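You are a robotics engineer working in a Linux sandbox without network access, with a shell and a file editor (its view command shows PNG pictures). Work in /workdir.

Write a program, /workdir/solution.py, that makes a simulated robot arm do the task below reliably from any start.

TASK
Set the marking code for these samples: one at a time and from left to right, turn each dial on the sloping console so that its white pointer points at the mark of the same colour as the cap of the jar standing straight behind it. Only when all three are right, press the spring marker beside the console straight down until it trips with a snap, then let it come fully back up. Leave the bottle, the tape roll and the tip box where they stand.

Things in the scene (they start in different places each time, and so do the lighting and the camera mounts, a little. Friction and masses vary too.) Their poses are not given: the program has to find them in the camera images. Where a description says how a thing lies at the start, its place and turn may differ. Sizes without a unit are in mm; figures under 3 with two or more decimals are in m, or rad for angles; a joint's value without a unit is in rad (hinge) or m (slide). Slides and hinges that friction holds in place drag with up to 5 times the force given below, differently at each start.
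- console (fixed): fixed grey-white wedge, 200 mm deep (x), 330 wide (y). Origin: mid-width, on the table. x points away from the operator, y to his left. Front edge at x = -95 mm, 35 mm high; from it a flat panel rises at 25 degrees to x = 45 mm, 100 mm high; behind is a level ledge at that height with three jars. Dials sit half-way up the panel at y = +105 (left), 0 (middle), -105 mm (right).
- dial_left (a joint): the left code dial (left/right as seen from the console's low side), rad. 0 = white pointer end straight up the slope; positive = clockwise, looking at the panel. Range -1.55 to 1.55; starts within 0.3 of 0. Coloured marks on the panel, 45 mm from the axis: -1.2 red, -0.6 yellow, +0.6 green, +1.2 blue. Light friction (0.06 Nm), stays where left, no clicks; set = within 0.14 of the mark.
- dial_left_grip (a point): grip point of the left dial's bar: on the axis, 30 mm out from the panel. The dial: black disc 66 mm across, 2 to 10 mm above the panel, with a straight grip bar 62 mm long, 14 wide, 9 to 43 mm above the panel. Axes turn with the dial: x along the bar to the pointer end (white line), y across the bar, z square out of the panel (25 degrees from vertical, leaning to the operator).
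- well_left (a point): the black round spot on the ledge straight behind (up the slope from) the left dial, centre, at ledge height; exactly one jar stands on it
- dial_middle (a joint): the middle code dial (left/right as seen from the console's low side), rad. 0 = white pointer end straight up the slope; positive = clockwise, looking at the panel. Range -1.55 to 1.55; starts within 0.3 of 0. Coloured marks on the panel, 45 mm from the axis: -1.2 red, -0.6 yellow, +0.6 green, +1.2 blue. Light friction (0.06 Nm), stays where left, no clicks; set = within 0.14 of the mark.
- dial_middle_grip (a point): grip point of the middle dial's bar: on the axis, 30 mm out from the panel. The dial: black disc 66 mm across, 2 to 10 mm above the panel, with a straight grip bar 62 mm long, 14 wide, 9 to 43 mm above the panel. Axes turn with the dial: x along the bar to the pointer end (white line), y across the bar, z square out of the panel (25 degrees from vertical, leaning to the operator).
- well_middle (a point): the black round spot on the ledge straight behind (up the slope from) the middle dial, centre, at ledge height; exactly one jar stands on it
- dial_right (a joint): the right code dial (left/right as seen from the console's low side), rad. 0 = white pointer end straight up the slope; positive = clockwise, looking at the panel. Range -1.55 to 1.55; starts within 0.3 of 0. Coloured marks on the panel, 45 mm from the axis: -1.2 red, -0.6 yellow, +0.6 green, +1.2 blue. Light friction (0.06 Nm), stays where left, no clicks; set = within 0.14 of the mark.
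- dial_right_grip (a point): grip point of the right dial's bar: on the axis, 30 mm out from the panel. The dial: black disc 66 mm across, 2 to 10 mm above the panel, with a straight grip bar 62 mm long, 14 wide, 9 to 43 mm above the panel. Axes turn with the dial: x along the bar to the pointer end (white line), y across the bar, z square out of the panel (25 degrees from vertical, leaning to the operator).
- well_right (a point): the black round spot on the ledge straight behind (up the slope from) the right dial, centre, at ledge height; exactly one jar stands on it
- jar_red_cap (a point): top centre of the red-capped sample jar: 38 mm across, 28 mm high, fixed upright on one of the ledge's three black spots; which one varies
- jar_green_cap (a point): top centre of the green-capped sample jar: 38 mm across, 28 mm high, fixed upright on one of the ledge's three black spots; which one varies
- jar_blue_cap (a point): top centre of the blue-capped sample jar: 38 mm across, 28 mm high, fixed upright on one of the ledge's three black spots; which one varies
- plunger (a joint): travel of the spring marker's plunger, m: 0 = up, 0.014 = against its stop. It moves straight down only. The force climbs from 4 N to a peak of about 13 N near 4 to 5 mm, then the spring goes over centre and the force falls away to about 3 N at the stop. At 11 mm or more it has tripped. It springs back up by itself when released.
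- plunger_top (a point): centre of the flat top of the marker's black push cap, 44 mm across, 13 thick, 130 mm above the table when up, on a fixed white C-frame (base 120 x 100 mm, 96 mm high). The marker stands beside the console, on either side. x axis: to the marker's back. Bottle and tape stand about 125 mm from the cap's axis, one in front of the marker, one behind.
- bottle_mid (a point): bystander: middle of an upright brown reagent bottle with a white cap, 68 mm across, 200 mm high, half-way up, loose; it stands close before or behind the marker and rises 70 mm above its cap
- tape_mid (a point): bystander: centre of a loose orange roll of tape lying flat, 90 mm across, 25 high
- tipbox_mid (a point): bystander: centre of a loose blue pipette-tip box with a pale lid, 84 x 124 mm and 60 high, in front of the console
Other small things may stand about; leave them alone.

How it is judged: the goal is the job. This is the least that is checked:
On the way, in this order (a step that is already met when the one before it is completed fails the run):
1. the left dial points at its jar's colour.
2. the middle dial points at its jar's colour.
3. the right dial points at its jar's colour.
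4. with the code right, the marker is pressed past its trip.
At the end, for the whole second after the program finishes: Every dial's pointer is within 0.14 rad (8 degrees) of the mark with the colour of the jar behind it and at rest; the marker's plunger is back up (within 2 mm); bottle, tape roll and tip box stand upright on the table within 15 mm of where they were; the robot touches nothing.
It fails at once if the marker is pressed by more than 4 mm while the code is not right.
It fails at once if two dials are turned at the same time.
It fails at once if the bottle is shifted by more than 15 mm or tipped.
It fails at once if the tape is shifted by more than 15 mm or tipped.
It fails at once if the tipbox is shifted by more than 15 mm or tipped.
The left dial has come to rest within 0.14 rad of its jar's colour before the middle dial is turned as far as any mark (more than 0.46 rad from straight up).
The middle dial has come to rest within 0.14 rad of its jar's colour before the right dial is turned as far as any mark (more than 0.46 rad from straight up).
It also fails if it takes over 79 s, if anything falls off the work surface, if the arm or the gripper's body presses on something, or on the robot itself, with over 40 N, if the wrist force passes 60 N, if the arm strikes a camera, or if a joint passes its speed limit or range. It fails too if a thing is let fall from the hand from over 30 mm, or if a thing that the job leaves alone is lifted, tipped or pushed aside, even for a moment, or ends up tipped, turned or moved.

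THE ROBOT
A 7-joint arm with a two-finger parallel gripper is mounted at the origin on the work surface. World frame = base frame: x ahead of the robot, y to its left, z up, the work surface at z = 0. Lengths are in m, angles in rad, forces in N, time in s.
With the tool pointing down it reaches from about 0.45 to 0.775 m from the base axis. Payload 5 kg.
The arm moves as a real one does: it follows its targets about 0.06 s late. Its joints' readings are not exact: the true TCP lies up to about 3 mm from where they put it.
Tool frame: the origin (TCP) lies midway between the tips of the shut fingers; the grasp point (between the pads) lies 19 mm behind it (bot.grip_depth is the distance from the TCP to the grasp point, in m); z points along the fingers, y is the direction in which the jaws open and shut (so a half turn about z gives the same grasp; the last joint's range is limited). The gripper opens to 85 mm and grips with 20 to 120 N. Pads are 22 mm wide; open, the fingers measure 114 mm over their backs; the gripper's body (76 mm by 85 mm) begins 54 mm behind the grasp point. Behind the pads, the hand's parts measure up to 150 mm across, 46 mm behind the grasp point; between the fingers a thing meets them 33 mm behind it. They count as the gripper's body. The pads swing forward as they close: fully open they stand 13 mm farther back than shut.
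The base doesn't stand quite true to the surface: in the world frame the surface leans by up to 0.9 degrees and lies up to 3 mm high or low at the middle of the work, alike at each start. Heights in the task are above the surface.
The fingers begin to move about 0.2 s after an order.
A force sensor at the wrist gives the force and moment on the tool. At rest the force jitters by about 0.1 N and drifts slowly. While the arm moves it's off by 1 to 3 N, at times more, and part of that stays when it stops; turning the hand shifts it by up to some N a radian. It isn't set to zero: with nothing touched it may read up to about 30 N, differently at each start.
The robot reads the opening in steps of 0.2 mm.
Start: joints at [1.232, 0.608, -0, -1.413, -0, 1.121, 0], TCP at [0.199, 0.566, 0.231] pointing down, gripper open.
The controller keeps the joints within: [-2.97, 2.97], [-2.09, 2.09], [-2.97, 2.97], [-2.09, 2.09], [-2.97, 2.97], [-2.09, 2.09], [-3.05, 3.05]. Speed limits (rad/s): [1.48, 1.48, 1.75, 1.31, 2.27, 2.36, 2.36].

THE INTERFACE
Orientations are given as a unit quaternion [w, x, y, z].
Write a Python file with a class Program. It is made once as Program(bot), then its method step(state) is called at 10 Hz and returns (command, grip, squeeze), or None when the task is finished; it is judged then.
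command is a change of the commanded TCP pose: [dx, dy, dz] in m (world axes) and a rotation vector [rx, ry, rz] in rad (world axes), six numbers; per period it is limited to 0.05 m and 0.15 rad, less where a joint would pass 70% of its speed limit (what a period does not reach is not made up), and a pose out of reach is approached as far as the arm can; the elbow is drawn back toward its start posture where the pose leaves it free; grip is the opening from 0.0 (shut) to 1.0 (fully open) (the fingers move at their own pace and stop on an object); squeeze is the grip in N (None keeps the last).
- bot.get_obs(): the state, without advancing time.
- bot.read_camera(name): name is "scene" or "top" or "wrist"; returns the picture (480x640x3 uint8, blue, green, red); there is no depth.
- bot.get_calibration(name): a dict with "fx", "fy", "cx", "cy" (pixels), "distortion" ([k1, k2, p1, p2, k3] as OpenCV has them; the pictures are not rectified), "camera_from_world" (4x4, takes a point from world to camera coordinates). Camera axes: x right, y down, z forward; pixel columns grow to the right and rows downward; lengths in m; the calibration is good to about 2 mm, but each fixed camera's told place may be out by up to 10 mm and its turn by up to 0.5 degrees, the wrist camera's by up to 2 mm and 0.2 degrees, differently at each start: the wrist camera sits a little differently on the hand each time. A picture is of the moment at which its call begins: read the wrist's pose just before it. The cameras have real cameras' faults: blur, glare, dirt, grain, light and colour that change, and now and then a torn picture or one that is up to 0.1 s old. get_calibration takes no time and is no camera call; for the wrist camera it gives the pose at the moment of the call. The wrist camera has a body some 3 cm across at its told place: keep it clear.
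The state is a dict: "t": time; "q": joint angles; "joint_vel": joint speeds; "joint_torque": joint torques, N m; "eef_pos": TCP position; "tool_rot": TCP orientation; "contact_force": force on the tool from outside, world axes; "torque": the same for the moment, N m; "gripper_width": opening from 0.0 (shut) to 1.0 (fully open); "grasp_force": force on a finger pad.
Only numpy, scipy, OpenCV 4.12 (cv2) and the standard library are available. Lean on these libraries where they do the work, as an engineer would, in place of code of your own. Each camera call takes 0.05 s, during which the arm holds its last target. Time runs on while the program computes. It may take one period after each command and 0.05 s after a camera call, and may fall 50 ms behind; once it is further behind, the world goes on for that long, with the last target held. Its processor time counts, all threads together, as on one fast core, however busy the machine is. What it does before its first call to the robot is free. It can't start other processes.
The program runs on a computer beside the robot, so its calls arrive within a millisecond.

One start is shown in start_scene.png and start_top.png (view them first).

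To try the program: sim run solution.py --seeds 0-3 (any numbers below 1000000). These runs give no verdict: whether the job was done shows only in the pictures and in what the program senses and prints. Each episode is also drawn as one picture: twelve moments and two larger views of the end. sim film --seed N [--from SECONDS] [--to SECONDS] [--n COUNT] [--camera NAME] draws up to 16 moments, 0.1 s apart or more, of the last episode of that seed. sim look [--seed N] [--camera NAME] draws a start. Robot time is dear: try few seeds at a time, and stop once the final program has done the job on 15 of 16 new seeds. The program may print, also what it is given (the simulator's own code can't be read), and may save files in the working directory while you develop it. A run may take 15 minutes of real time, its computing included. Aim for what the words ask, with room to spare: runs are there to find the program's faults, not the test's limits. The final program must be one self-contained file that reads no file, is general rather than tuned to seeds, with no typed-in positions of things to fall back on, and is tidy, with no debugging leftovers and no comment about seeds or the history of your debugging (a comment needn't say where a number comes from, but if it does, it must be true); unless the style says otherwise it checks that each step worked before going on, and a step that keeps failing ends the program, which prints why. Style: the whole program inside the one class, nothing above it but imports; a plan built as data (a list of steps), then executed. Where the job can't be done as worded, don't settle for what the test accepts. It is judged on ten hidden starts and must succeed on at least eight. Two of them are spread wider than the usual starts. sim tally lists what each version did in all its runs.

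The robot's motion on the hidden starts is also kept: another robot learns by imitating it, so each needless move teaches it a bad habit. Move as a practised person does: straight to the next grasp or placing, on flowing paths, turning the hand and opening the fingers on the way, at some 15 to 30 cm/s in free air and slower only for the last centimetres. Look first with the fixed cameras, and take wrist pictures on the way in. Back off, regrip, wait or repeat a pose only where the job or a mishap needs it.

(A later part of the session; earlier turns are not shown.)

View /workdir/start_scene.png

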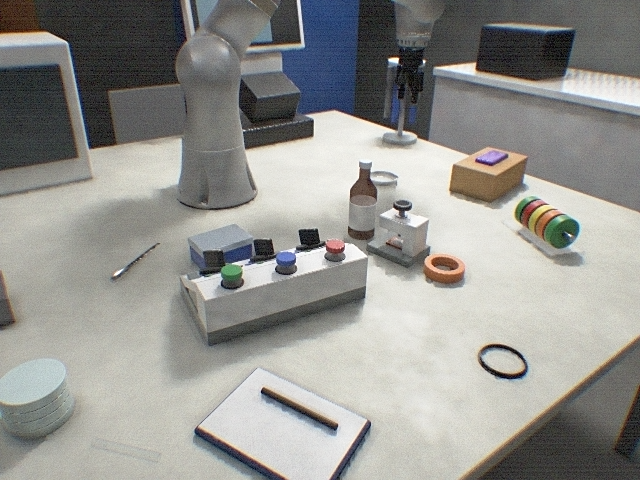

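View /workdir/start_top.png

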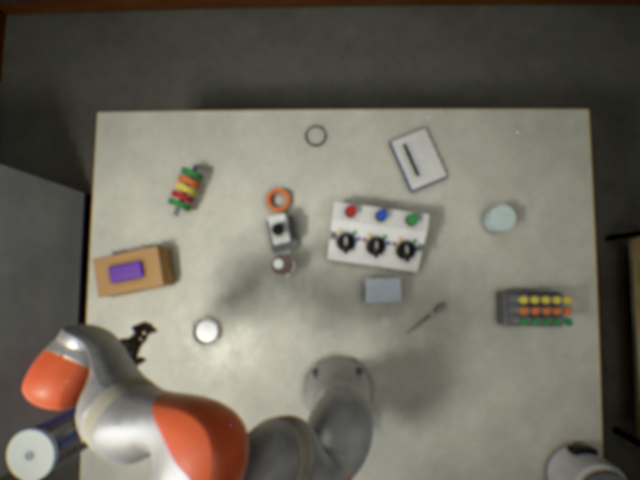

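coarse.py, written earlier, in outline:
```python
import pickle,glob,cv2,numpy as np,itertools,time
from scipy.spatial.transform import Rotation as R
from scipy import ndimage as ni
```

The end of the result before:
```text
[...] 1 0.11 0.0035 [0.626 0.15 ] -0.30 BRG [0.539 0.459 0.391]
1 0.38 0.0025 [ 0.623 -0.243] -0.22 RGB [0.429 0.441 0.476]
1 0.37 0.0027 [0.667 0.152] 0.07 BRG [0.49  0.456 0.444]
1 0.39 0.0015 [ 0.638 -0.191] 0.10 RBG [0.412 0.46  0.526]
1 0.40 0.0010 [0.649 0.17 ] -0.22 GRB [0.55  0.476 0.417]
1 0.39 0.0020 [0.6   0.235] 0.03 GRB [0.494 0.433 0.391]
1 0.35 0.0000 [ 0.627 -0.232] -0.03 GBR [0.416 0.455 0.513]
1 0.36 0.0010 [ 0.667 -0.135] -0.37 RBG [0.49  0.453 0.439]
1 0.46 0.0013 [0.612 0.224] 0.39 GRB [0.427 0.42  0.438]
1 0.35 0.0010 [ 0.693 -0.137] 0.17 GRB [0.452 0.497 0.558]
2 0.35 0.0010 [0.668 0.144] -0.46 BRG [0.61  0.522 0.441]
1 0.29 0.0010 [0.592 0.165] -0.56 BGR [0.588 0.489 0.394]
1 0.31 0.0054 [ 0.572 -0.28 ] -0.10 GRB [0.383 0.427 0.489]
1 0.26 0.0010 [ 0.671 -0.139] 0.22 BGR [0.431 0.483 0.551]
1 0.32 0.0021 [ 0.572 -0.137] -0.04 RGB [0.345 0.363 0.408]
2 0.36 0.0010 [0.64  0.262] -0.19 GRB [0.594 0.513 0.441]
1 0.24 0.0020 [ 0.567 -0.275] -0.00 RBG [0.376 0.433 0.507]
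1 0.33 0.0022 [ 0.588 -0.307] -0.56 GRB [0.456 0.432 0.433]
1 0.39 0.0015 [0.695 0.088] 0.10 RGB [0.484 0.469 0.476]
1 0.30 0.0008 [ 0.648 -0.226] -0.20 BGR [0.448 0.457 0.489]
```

```bash
cd /workdir; cat > c2.py <<'E'
from coarse import *
d=D[0]
ims=[]
for k in (0,2,6,8,9,11,15,17):
    d=D[k]
    X,Y=np.meshgrid(np.arange(.85,.35,-.002),np.arange(.45,-.45,-.002),indexing='ij')
    im=np.median(d['top'][0],0).astype(np.uint8)
    ims.append(cv2.resize(cv2.remap(im,proj(d['top'][1],np.dstack([X,Y,X*0+.128])),None,cv2.INTER_CUBIC),None,fx=2,fy=2))
cv2.imwrite('m.png',np.vstack([np.hstack(ims[i:i+2]) for i in range(0,8,2)]))
E
python3 c2.py
cat > fly.py <<'E'
import numpy as np, cv2, pickle, os, time, itertools
from scipy.spatial.transform import Rotation as R
from scipy import ndimage as ni
def proj(cal,P):
    T=cal['camera_from_world'];p=P@T[:3,:3].T+T[:3,3];xy=p[...,:2]/p[...,2:]
    r2=(xy**2).sum(-1,keepdims=True);xy=xy*(1+cal['distortion'][0]*r2)
    return (xy*[cal['fx'],cal['fy']]+[cal['cx'],cal['cy']]).astype(np.float32)
class Program:
    def __init__(s, bot): s.bot=bot; s.g=s.run(); s.log=[]; s.pics=[]
    def step(s, st):
        s.st=st
        r=next(s.g,None)
        if r is None: pickle.dump((s.top,s.c,s.yaw,s.pics,s.log),open('data/fly_%d.pkl'%(time.time()*1000),'wb'))
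        else: s.log.append((st,s.p.copy(),s.r))
        return r
    def go(s,wps,every):
        cp,cr=s.p.copy(),s.r; H=[(cp,cr)]*4; n=0; wps=list(wps); tail=4
        while tail:
            if wps:
                p,r,v,e=wps[0]; w=(r*cr.inv()).as_rotvec()
                T=max(np.linalg.norm(p-cp)/v,np.linalg.norm(w)/1.2,1e-6); f=min(1,.1/T)
                cp=cp+f*(p-cp); cr=R.from_rotvec(w*f)*cr
                if f==1: wps.pop(0)
            else: tail-=1
            H=H[1:]+[(cp,cr)]
            p=np.mean([h[0] for h in H],0); r=R.concatenate([h[1] for h in H]).mean()
            c=np.r_[p-s.p,(r*s.r.inv()).as_rotvec()]; s.p,s.r=p,r; n+=1
            if e and n%every==0: s.snap()
            yield c,.45,20
    def snap(s):
        o=s.bot.get_obs();cal=s.bot.get_calibration('wrist'); s.pics.append((s.bot.read_camera('wrist'),cal,o))
    def run(s):
        s.p=s.st['eef_pos'].copy(); s.r=R.from_quat(s.st['tool_rot'],scalar_first=True)
        cal=s.bot.get_calibration('top'); im=s.bot.read_camera('top'); s.top=(im,cal)
        X,Y=np.meshgrid(np.arange(.3,.95,.003),np.arange(-.55,.55,.003),indexing='ij')
        o=cv2.remap(im.astype(np.float32),proj(cal,np.dstack([X,Y,X*0+.128])),None,cv2.INTER_LINEAR)
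        L=np.log(o+12);L=cv2.GaussianBlur(L,(0,0),2)-cv2.GaussianBlur(L,(0,0),9)
        C=[]
        for m in [L[...,c]-np.delete(L,c,2).max(2) for c in range(3)]:
            pk=np.argwhere((m==ni.maximum_filter(m,11))&(m>.02));pk=sorted(pk,key=lambda p:-m[tuple(p)])[:8]
            C.append([(np.array([X[tuple(p)],Y[tuple(p)]]),m[tuple(p)]) for p in pk])
        best=[]
        for t in itertools.product(*C):
            o_=sorted(range(3),key=lambda i:-t[i][0][1]);P=np.array([t[i][0] for i in o_])
            u=P[0]-P[2];u/=np.linalg.norm(u)+1e-9;c=P.mean(0);e=np.abs(P-c-np.outer([.105,0,-.105],u)).max()
            if e<.012: best.append((min(a[1] for a in t),c,np.arctan2(-u[0],u[1])))
        _,c,yaw=max(best,key=lambda b:b[0]); s.c,s.yaw=c,yaw; print(c,yaw)
        Z=R.from_euler('z',yaw); down=R.from_euler('x',np.pi)
        def pose(y,h,th=0):
            g=np.r_[c,0]+Z.apply([-.113,y,.095]); tl=np.arcsin(np.clip((np.hypot(*g[:2])-.44)/.33,0,.42))
            r=Z*R.from_euler('y',-tl)*R.from_euler('z',-th)*down
            return g-r.apply([0,0,h]),r
        yield from s.go([(*pose(.105,.17),.28,0),(*pose(.105,.05),.15,1)],3); s.snap()
        yield from s.go([(*pose(0,.05,.8),.15,1),(*pose(-.105,.05),.15,1)],4); s.snap()
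        sd=-np.sign(c[1])
        yield from s.go([(pose(-.105,.17)[0],down,.25,0),(np.array([.58,sd*.15,.26]),down,.25,0)],4); s.snap()
E
sim run fly.py --seeds 0-3
```

View /workdir/m.png

```text
seed 0: ran (8.7 s)
  peaks (forces smoothed over 0.04 s; joint_speed as a share of its limit): {'wrist_N': 5.01, 'joint_speed': 0.6}
  printed:
    [0.626 0.15 ] -0.2954408371437195
seed 1: ran (10.75 s)
  peaks (forces smoothed over 0.04 s; joint_speed as a share of its limit): {'wrist_N': 3.77, 'joint_speed': 0.66}
  printed:
    [ 0.623 -0.244] -0.21711131473490466
seed 2: ran (8.7 s)
  peaks (forces smoothed over 0.04 s; joint_speed as a share of its limit): {'wrist_N': 5.12, 'joint_speed': 0.61}
  printed:
    [0.648 0.17 ] -0.20304521725346514
seed 3: ran (10.65 s)
  peaks (forces smoothed over 0.04 s; joint_speed as a share of its limit): {'wrist_N': 5.96, 'joint_speed': 0.55}
  printed:
    [ 0.638 -0.19 ] 0.09966865249116255
seed 0 drawn, picture: /workdir/pics/film_24_0.png
seed 1 drawn, picture: /workdir/pics/film_24_1.png
seed 2 drawn, picture: /workdir/pics/film_24_2.png
seed 3 drawn, picture: /workdir/pics/film_24_3.png
4 run
```

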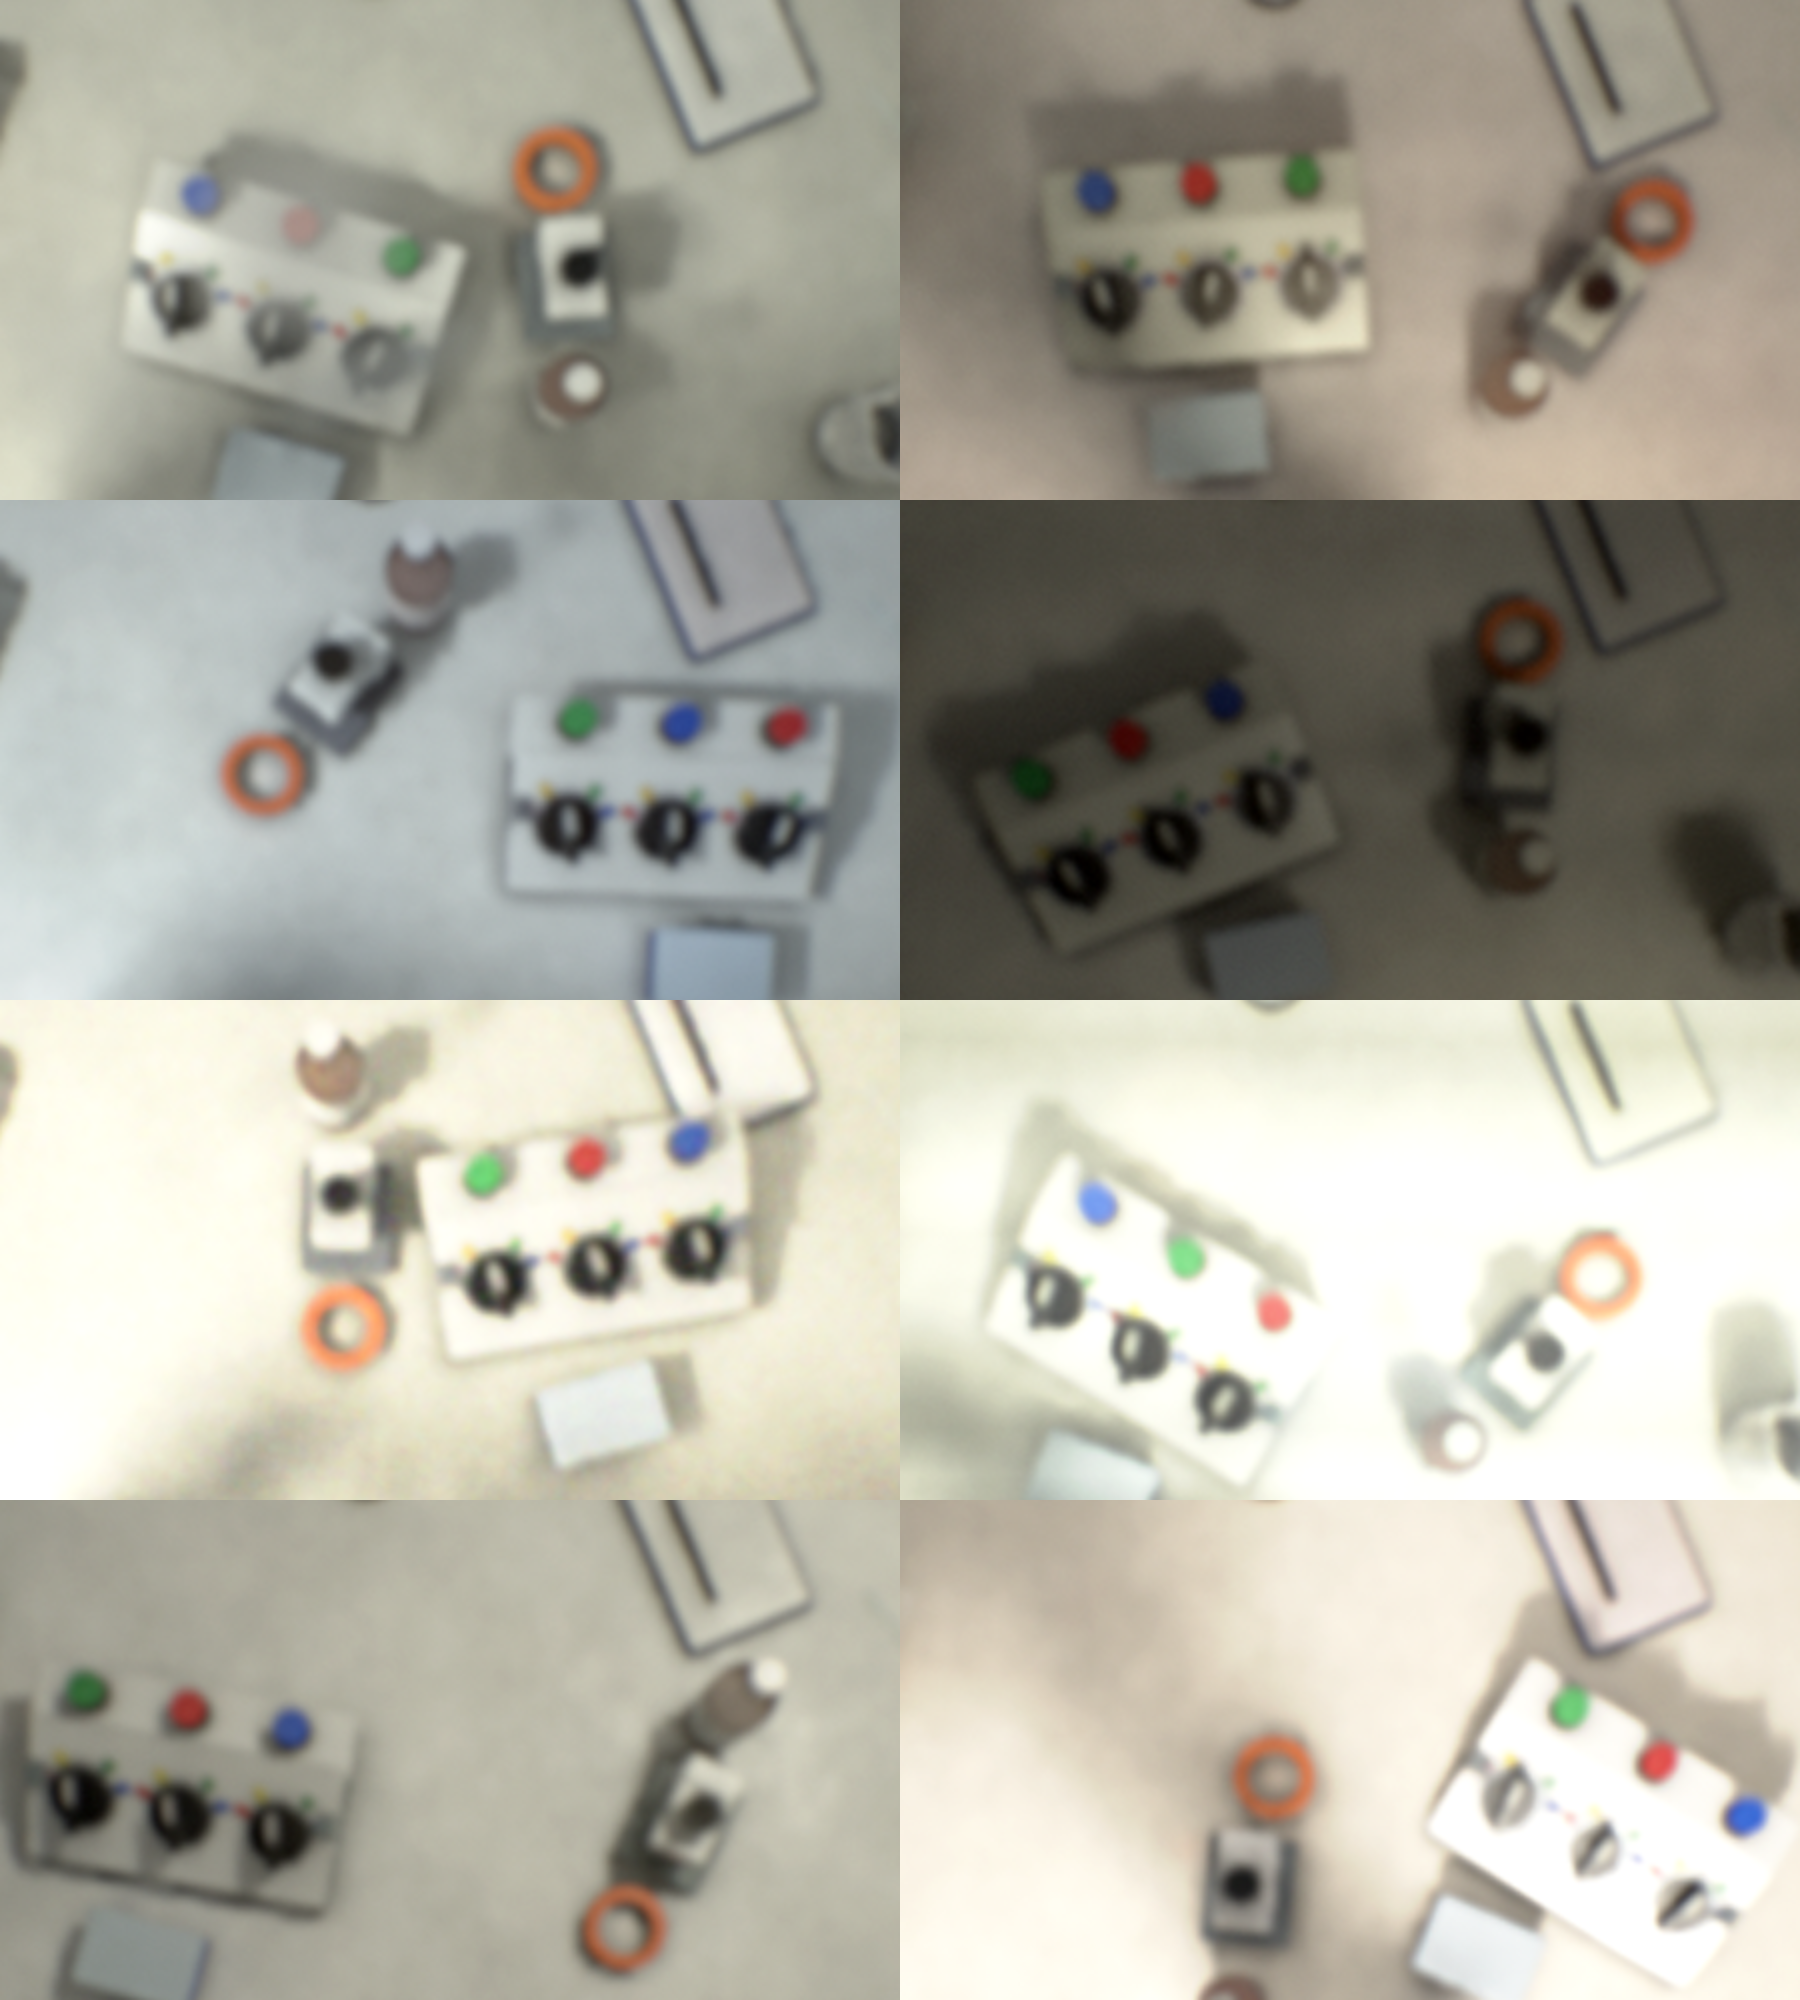

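```bash
cd /workdir; cat > v.py <<'E'
import pickle,glob,cv2,numpy as np
np.set_printoptions(precision=4,suppress=True,linewidth=150)
rows=[]
for f in sorted(glob.glob('data/fly_*')):
    top,c,yaw,pics,log=pickle.load(open(f,'rb'));print(c,len(pics))
    rows.append(np.hstack([pics[i][0] for i in (0,3,6)]))
cv2.imwrite('m.png',np.vstack(rows))
for st,p,r in log[::2]: print(round(st['t'],2),st['eef_pos'],(p-st['eef_pos']),st['contact_force'].round(1),st['q'][3].round(2),round(st['gripper_width'],2))
E
python3 v.py
```

View /workdir/m.png

View /workdir/pics/film_24_0.png

```text
[0.648 0.17 ] 13
[0.626 0.15 ] 13
[ 0.638 -0.19 ] 12
[ 0.623 -0.244] 12
0.0 [0.1994 0.5659 0.2313] [ 0.0027 -0.0065  0.0002] [ 1.3 -8.6 -3.8] -1.41 1.0
0.25 [0.205  0.5526 0.2317] [ 0.0107 -0.0254  0.001 ] [ 1.9 -7.5 -4.7] -1.46 1.0
0.45 [0.2216 0.5134 0.2332] [ 0.0157 -0.0379  0.0014] [ 0.8 -7.7 -3.4] -1.57 0.69
0.65 [0.2434 0.4616 0.2352] [ 0.0156 -0.0377  0.0013] [ 1.6 -8.  -4.9] -1.71 0.45
0.85 [0.2651 0.41   0.2371] [ 0.0155 -0.0377  0.0013] [ 0.7 -8.8 -4.1] -1.83 0.45
1.05 [0.2867 0.3584 0.2389] [ 0.0155 -0.0376  0.0013] [ 0.2 -8.7 -2.7] -1.93 0.45
1.25 [0.3084 0.3068 0.2408] [ 0.0155 -0.0376  0.0013] [ 1.3 -8.3 -3.5] -2.02 0.45
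1.45 [0.3304 0.2554 0.2429] [ 0.0152 -0.0379  0.0011] [ 2.5 -7.4 -4.4] -2.08 0.45
1.65 [0.3599 0.2095 0.2496] [ 0.0074 -0.0436 -0.0037] [ 0.2 -6.6 -4.4] -2.09 0.45
1.85 [0.3885 0.1616 0.2555] [ 0.0004 -0.0473 -0.0078] [ 1.6 -7.5 -1.5] -2.09 0.45
2.05 [0.4129 0.1111 0.2589] [-0.0024 -0.0484 -0.0094] [ 0.8 -7.9 -3.7] -2.09 0.45
2.25 [0.4346 0.0596 0.2608] [-0.0024 -0.0485 -0.0094] [ 2.4 -7.3 -4.7] -2.09 0.45
2.45 [0.4563 0.008  0.2627] [-0.0024 -0.0485 -0.0094] [ 0.6 -9.  -3.7] -2.06 0.45
2.65 [ 0.4779 -0.0436  0.2646] [-0.0051 -0.0421 -0.0097] [ 1.1 -7.5 -2.9] -2.02 0.45
2.85 [ 0.4946 -0.0823  0.2642] [-0.01   -0.0236 -0.0192] [ 0.9 -8.6 -3.5] -1.98 0.45
3.1 [ 0.5047 -0.0958  0.2502] [-0.0118 -0.012  -0.03  ] [-0.  -8.2 -3.4] -1.96 0.45
3.3 [ 0.5137 -0.0976  0.2234] [-0.0112 -0.0123 -0.0315] [ 0.2 -8.  -4.2] -1.97 0.45
3.55 [ 0.5233 -0.0997  0.1951] [-0.0112 -0.0123 -0.0316] [ 0.4 -7.6 -4.5] -1.96 0.45
3.8 [ 0.5322 -0.1018  0.1685] [-0.0141 -0.0115 -0.0227] [ 1.  -8.1 -3.3] -1.96 0.45
4.0 [ 0.5368 -0.1028  0.1546] [-0.0175 -0.0108 -0.0123] [ 0.1 -8.1 -4.5] -1.95 0.45
4.3 [ 0.5369 -0.1048  0.153 ] [-0.0202 -0.0198 -0.0108] [ 0.7 -7.7 -3.9] -1.95 0.45
4.5 [ 0.5335 -0.1196  0.1529] [-0.0228 -0.0305 -0.0109] [ 0.7 -7.4 -3.1] -1.95 0.45
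4.75 [ 0.5269 -0.1472  0.1528] [-0.0231 -0.0321 -0.0109] [ 1.  -7.9 -3.3] -1.96 0.45
4.95 [ 0.52   -0.1766  0.1526] [-0.0222 -0.0283 -0.0109] [-0.5 -8.9 -4.5] -1.96 0.45
5.2 [ 0.5145 -0.2001  0.1525] [-0.022  -0.0266 -0.0109] [ 0.2 -7.6 -3.9] -1.96 0.45
5.4 [ 0.5091 -0.2219  0.1522] [-0.023  -0.0302 -0.011 ] [-0.  -8.6 -4.6] -1.96 0.45
5.65 [ 0.5022 -0.2492  0.1518] [-0.0235 -0.032  -0.011 ] [ 1.3 -7.7 -5.4] -1.95 0.45
5.85 [ 0.4948 -0.2784  0.1515] [-0.0225 -0.0283 -0.0109] [ 0.3 -8.2 -4.5] -1.94 0.45
6.1 [ 0.4893 -0.3001  0.1512] [-0.0198 -0.0176 -0.0108] [-0.  -8.  -4.1] -1.93 0.45
6.3 [ 0.4875 -0.3072  0.1512] [-0.018  -0.0105 -0.0108] [ 0.  -8.2 -4.2] -1.93 0.45
6.6 [ 0.486  -0.3065  0.154 ] [-0.0242 -0.0095  0.0034] [ 0.4 -8.1 -5.1] -1.92 0.45
6.8 [ 0.476  -0.3039  0.1769] [-0.0321 -0.0081  0.0202] [ 0.1 -7.5 -6.3] -1.86 0.45
7.0 [ 0.4572 -0.2998  0.2193] [-0.0282 -0.0026  0.0154] [ 0.5 -8.8 -4.3] -1.73 0.45
7.2 [ 0.4471 -0.2849  0.2512] [-0.0144  0.0135 -0.0011] [-0.2 -8.6 -4.1] -1.65 0.45
7.4 [ 0.4554 -0.2482  0.2613] [-0.0062  0.024  -0.01  ] [ 0.5 -9.6 -3.5] -1.64 0.45
7.6 [ 0.4719 -0.2008  0.2623] [-0.0062  0.0238 -0.01  ] [ 0.5 -8.5 -4.3] -1.65 0.45
7.8 [ 0.4883 -0.1536  0.2634] [-0.0062  0.0238 -0.01  ] [-0.2 -9.1 -2.3] -1.65 0.45
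8.0 [ 0.5048 -0.1065  0.2645] [-0.0062  0.0238 -0.01  ] [ 0.1 -8.1 -3.3] -1.64 0.45
8.2 [ 0.5213 -0.0593  0.2656] [-0.0062  0.0238 -0.01  ] [ 0.8 -7.2 -4.6] -1.61 0.45
8.4 [ 0.5378 -0.0121  0.2667] [-0.0062  0.0238 -0.0099] [ 1.5 -8.7 -3.2] -1.57 0.45
8.6 [0.5543 0.0351 0.2679] [-0.0062  0.0238 -0.01  ] [ 0.  -7.2 -4.6] -1.51 0.45
8.8 [0.5708 0.0823 0.269 ] [-0.0062  0.0238 -0.01  ] [ 1.1 -9.3 -4. ] -1.43 0.45
9.0 [0.5866 0.1276 0.27  ] [-0.0101  0.0122 -0.0103] [ 0.6 -8.9 -4.4] -1.35 0.45
9.2 [0.596  0.1551 0.2706] [-0.016  -0.0051 -0.0106] [ 1.2 -7.9 -3.2] -1.29 0.45
```

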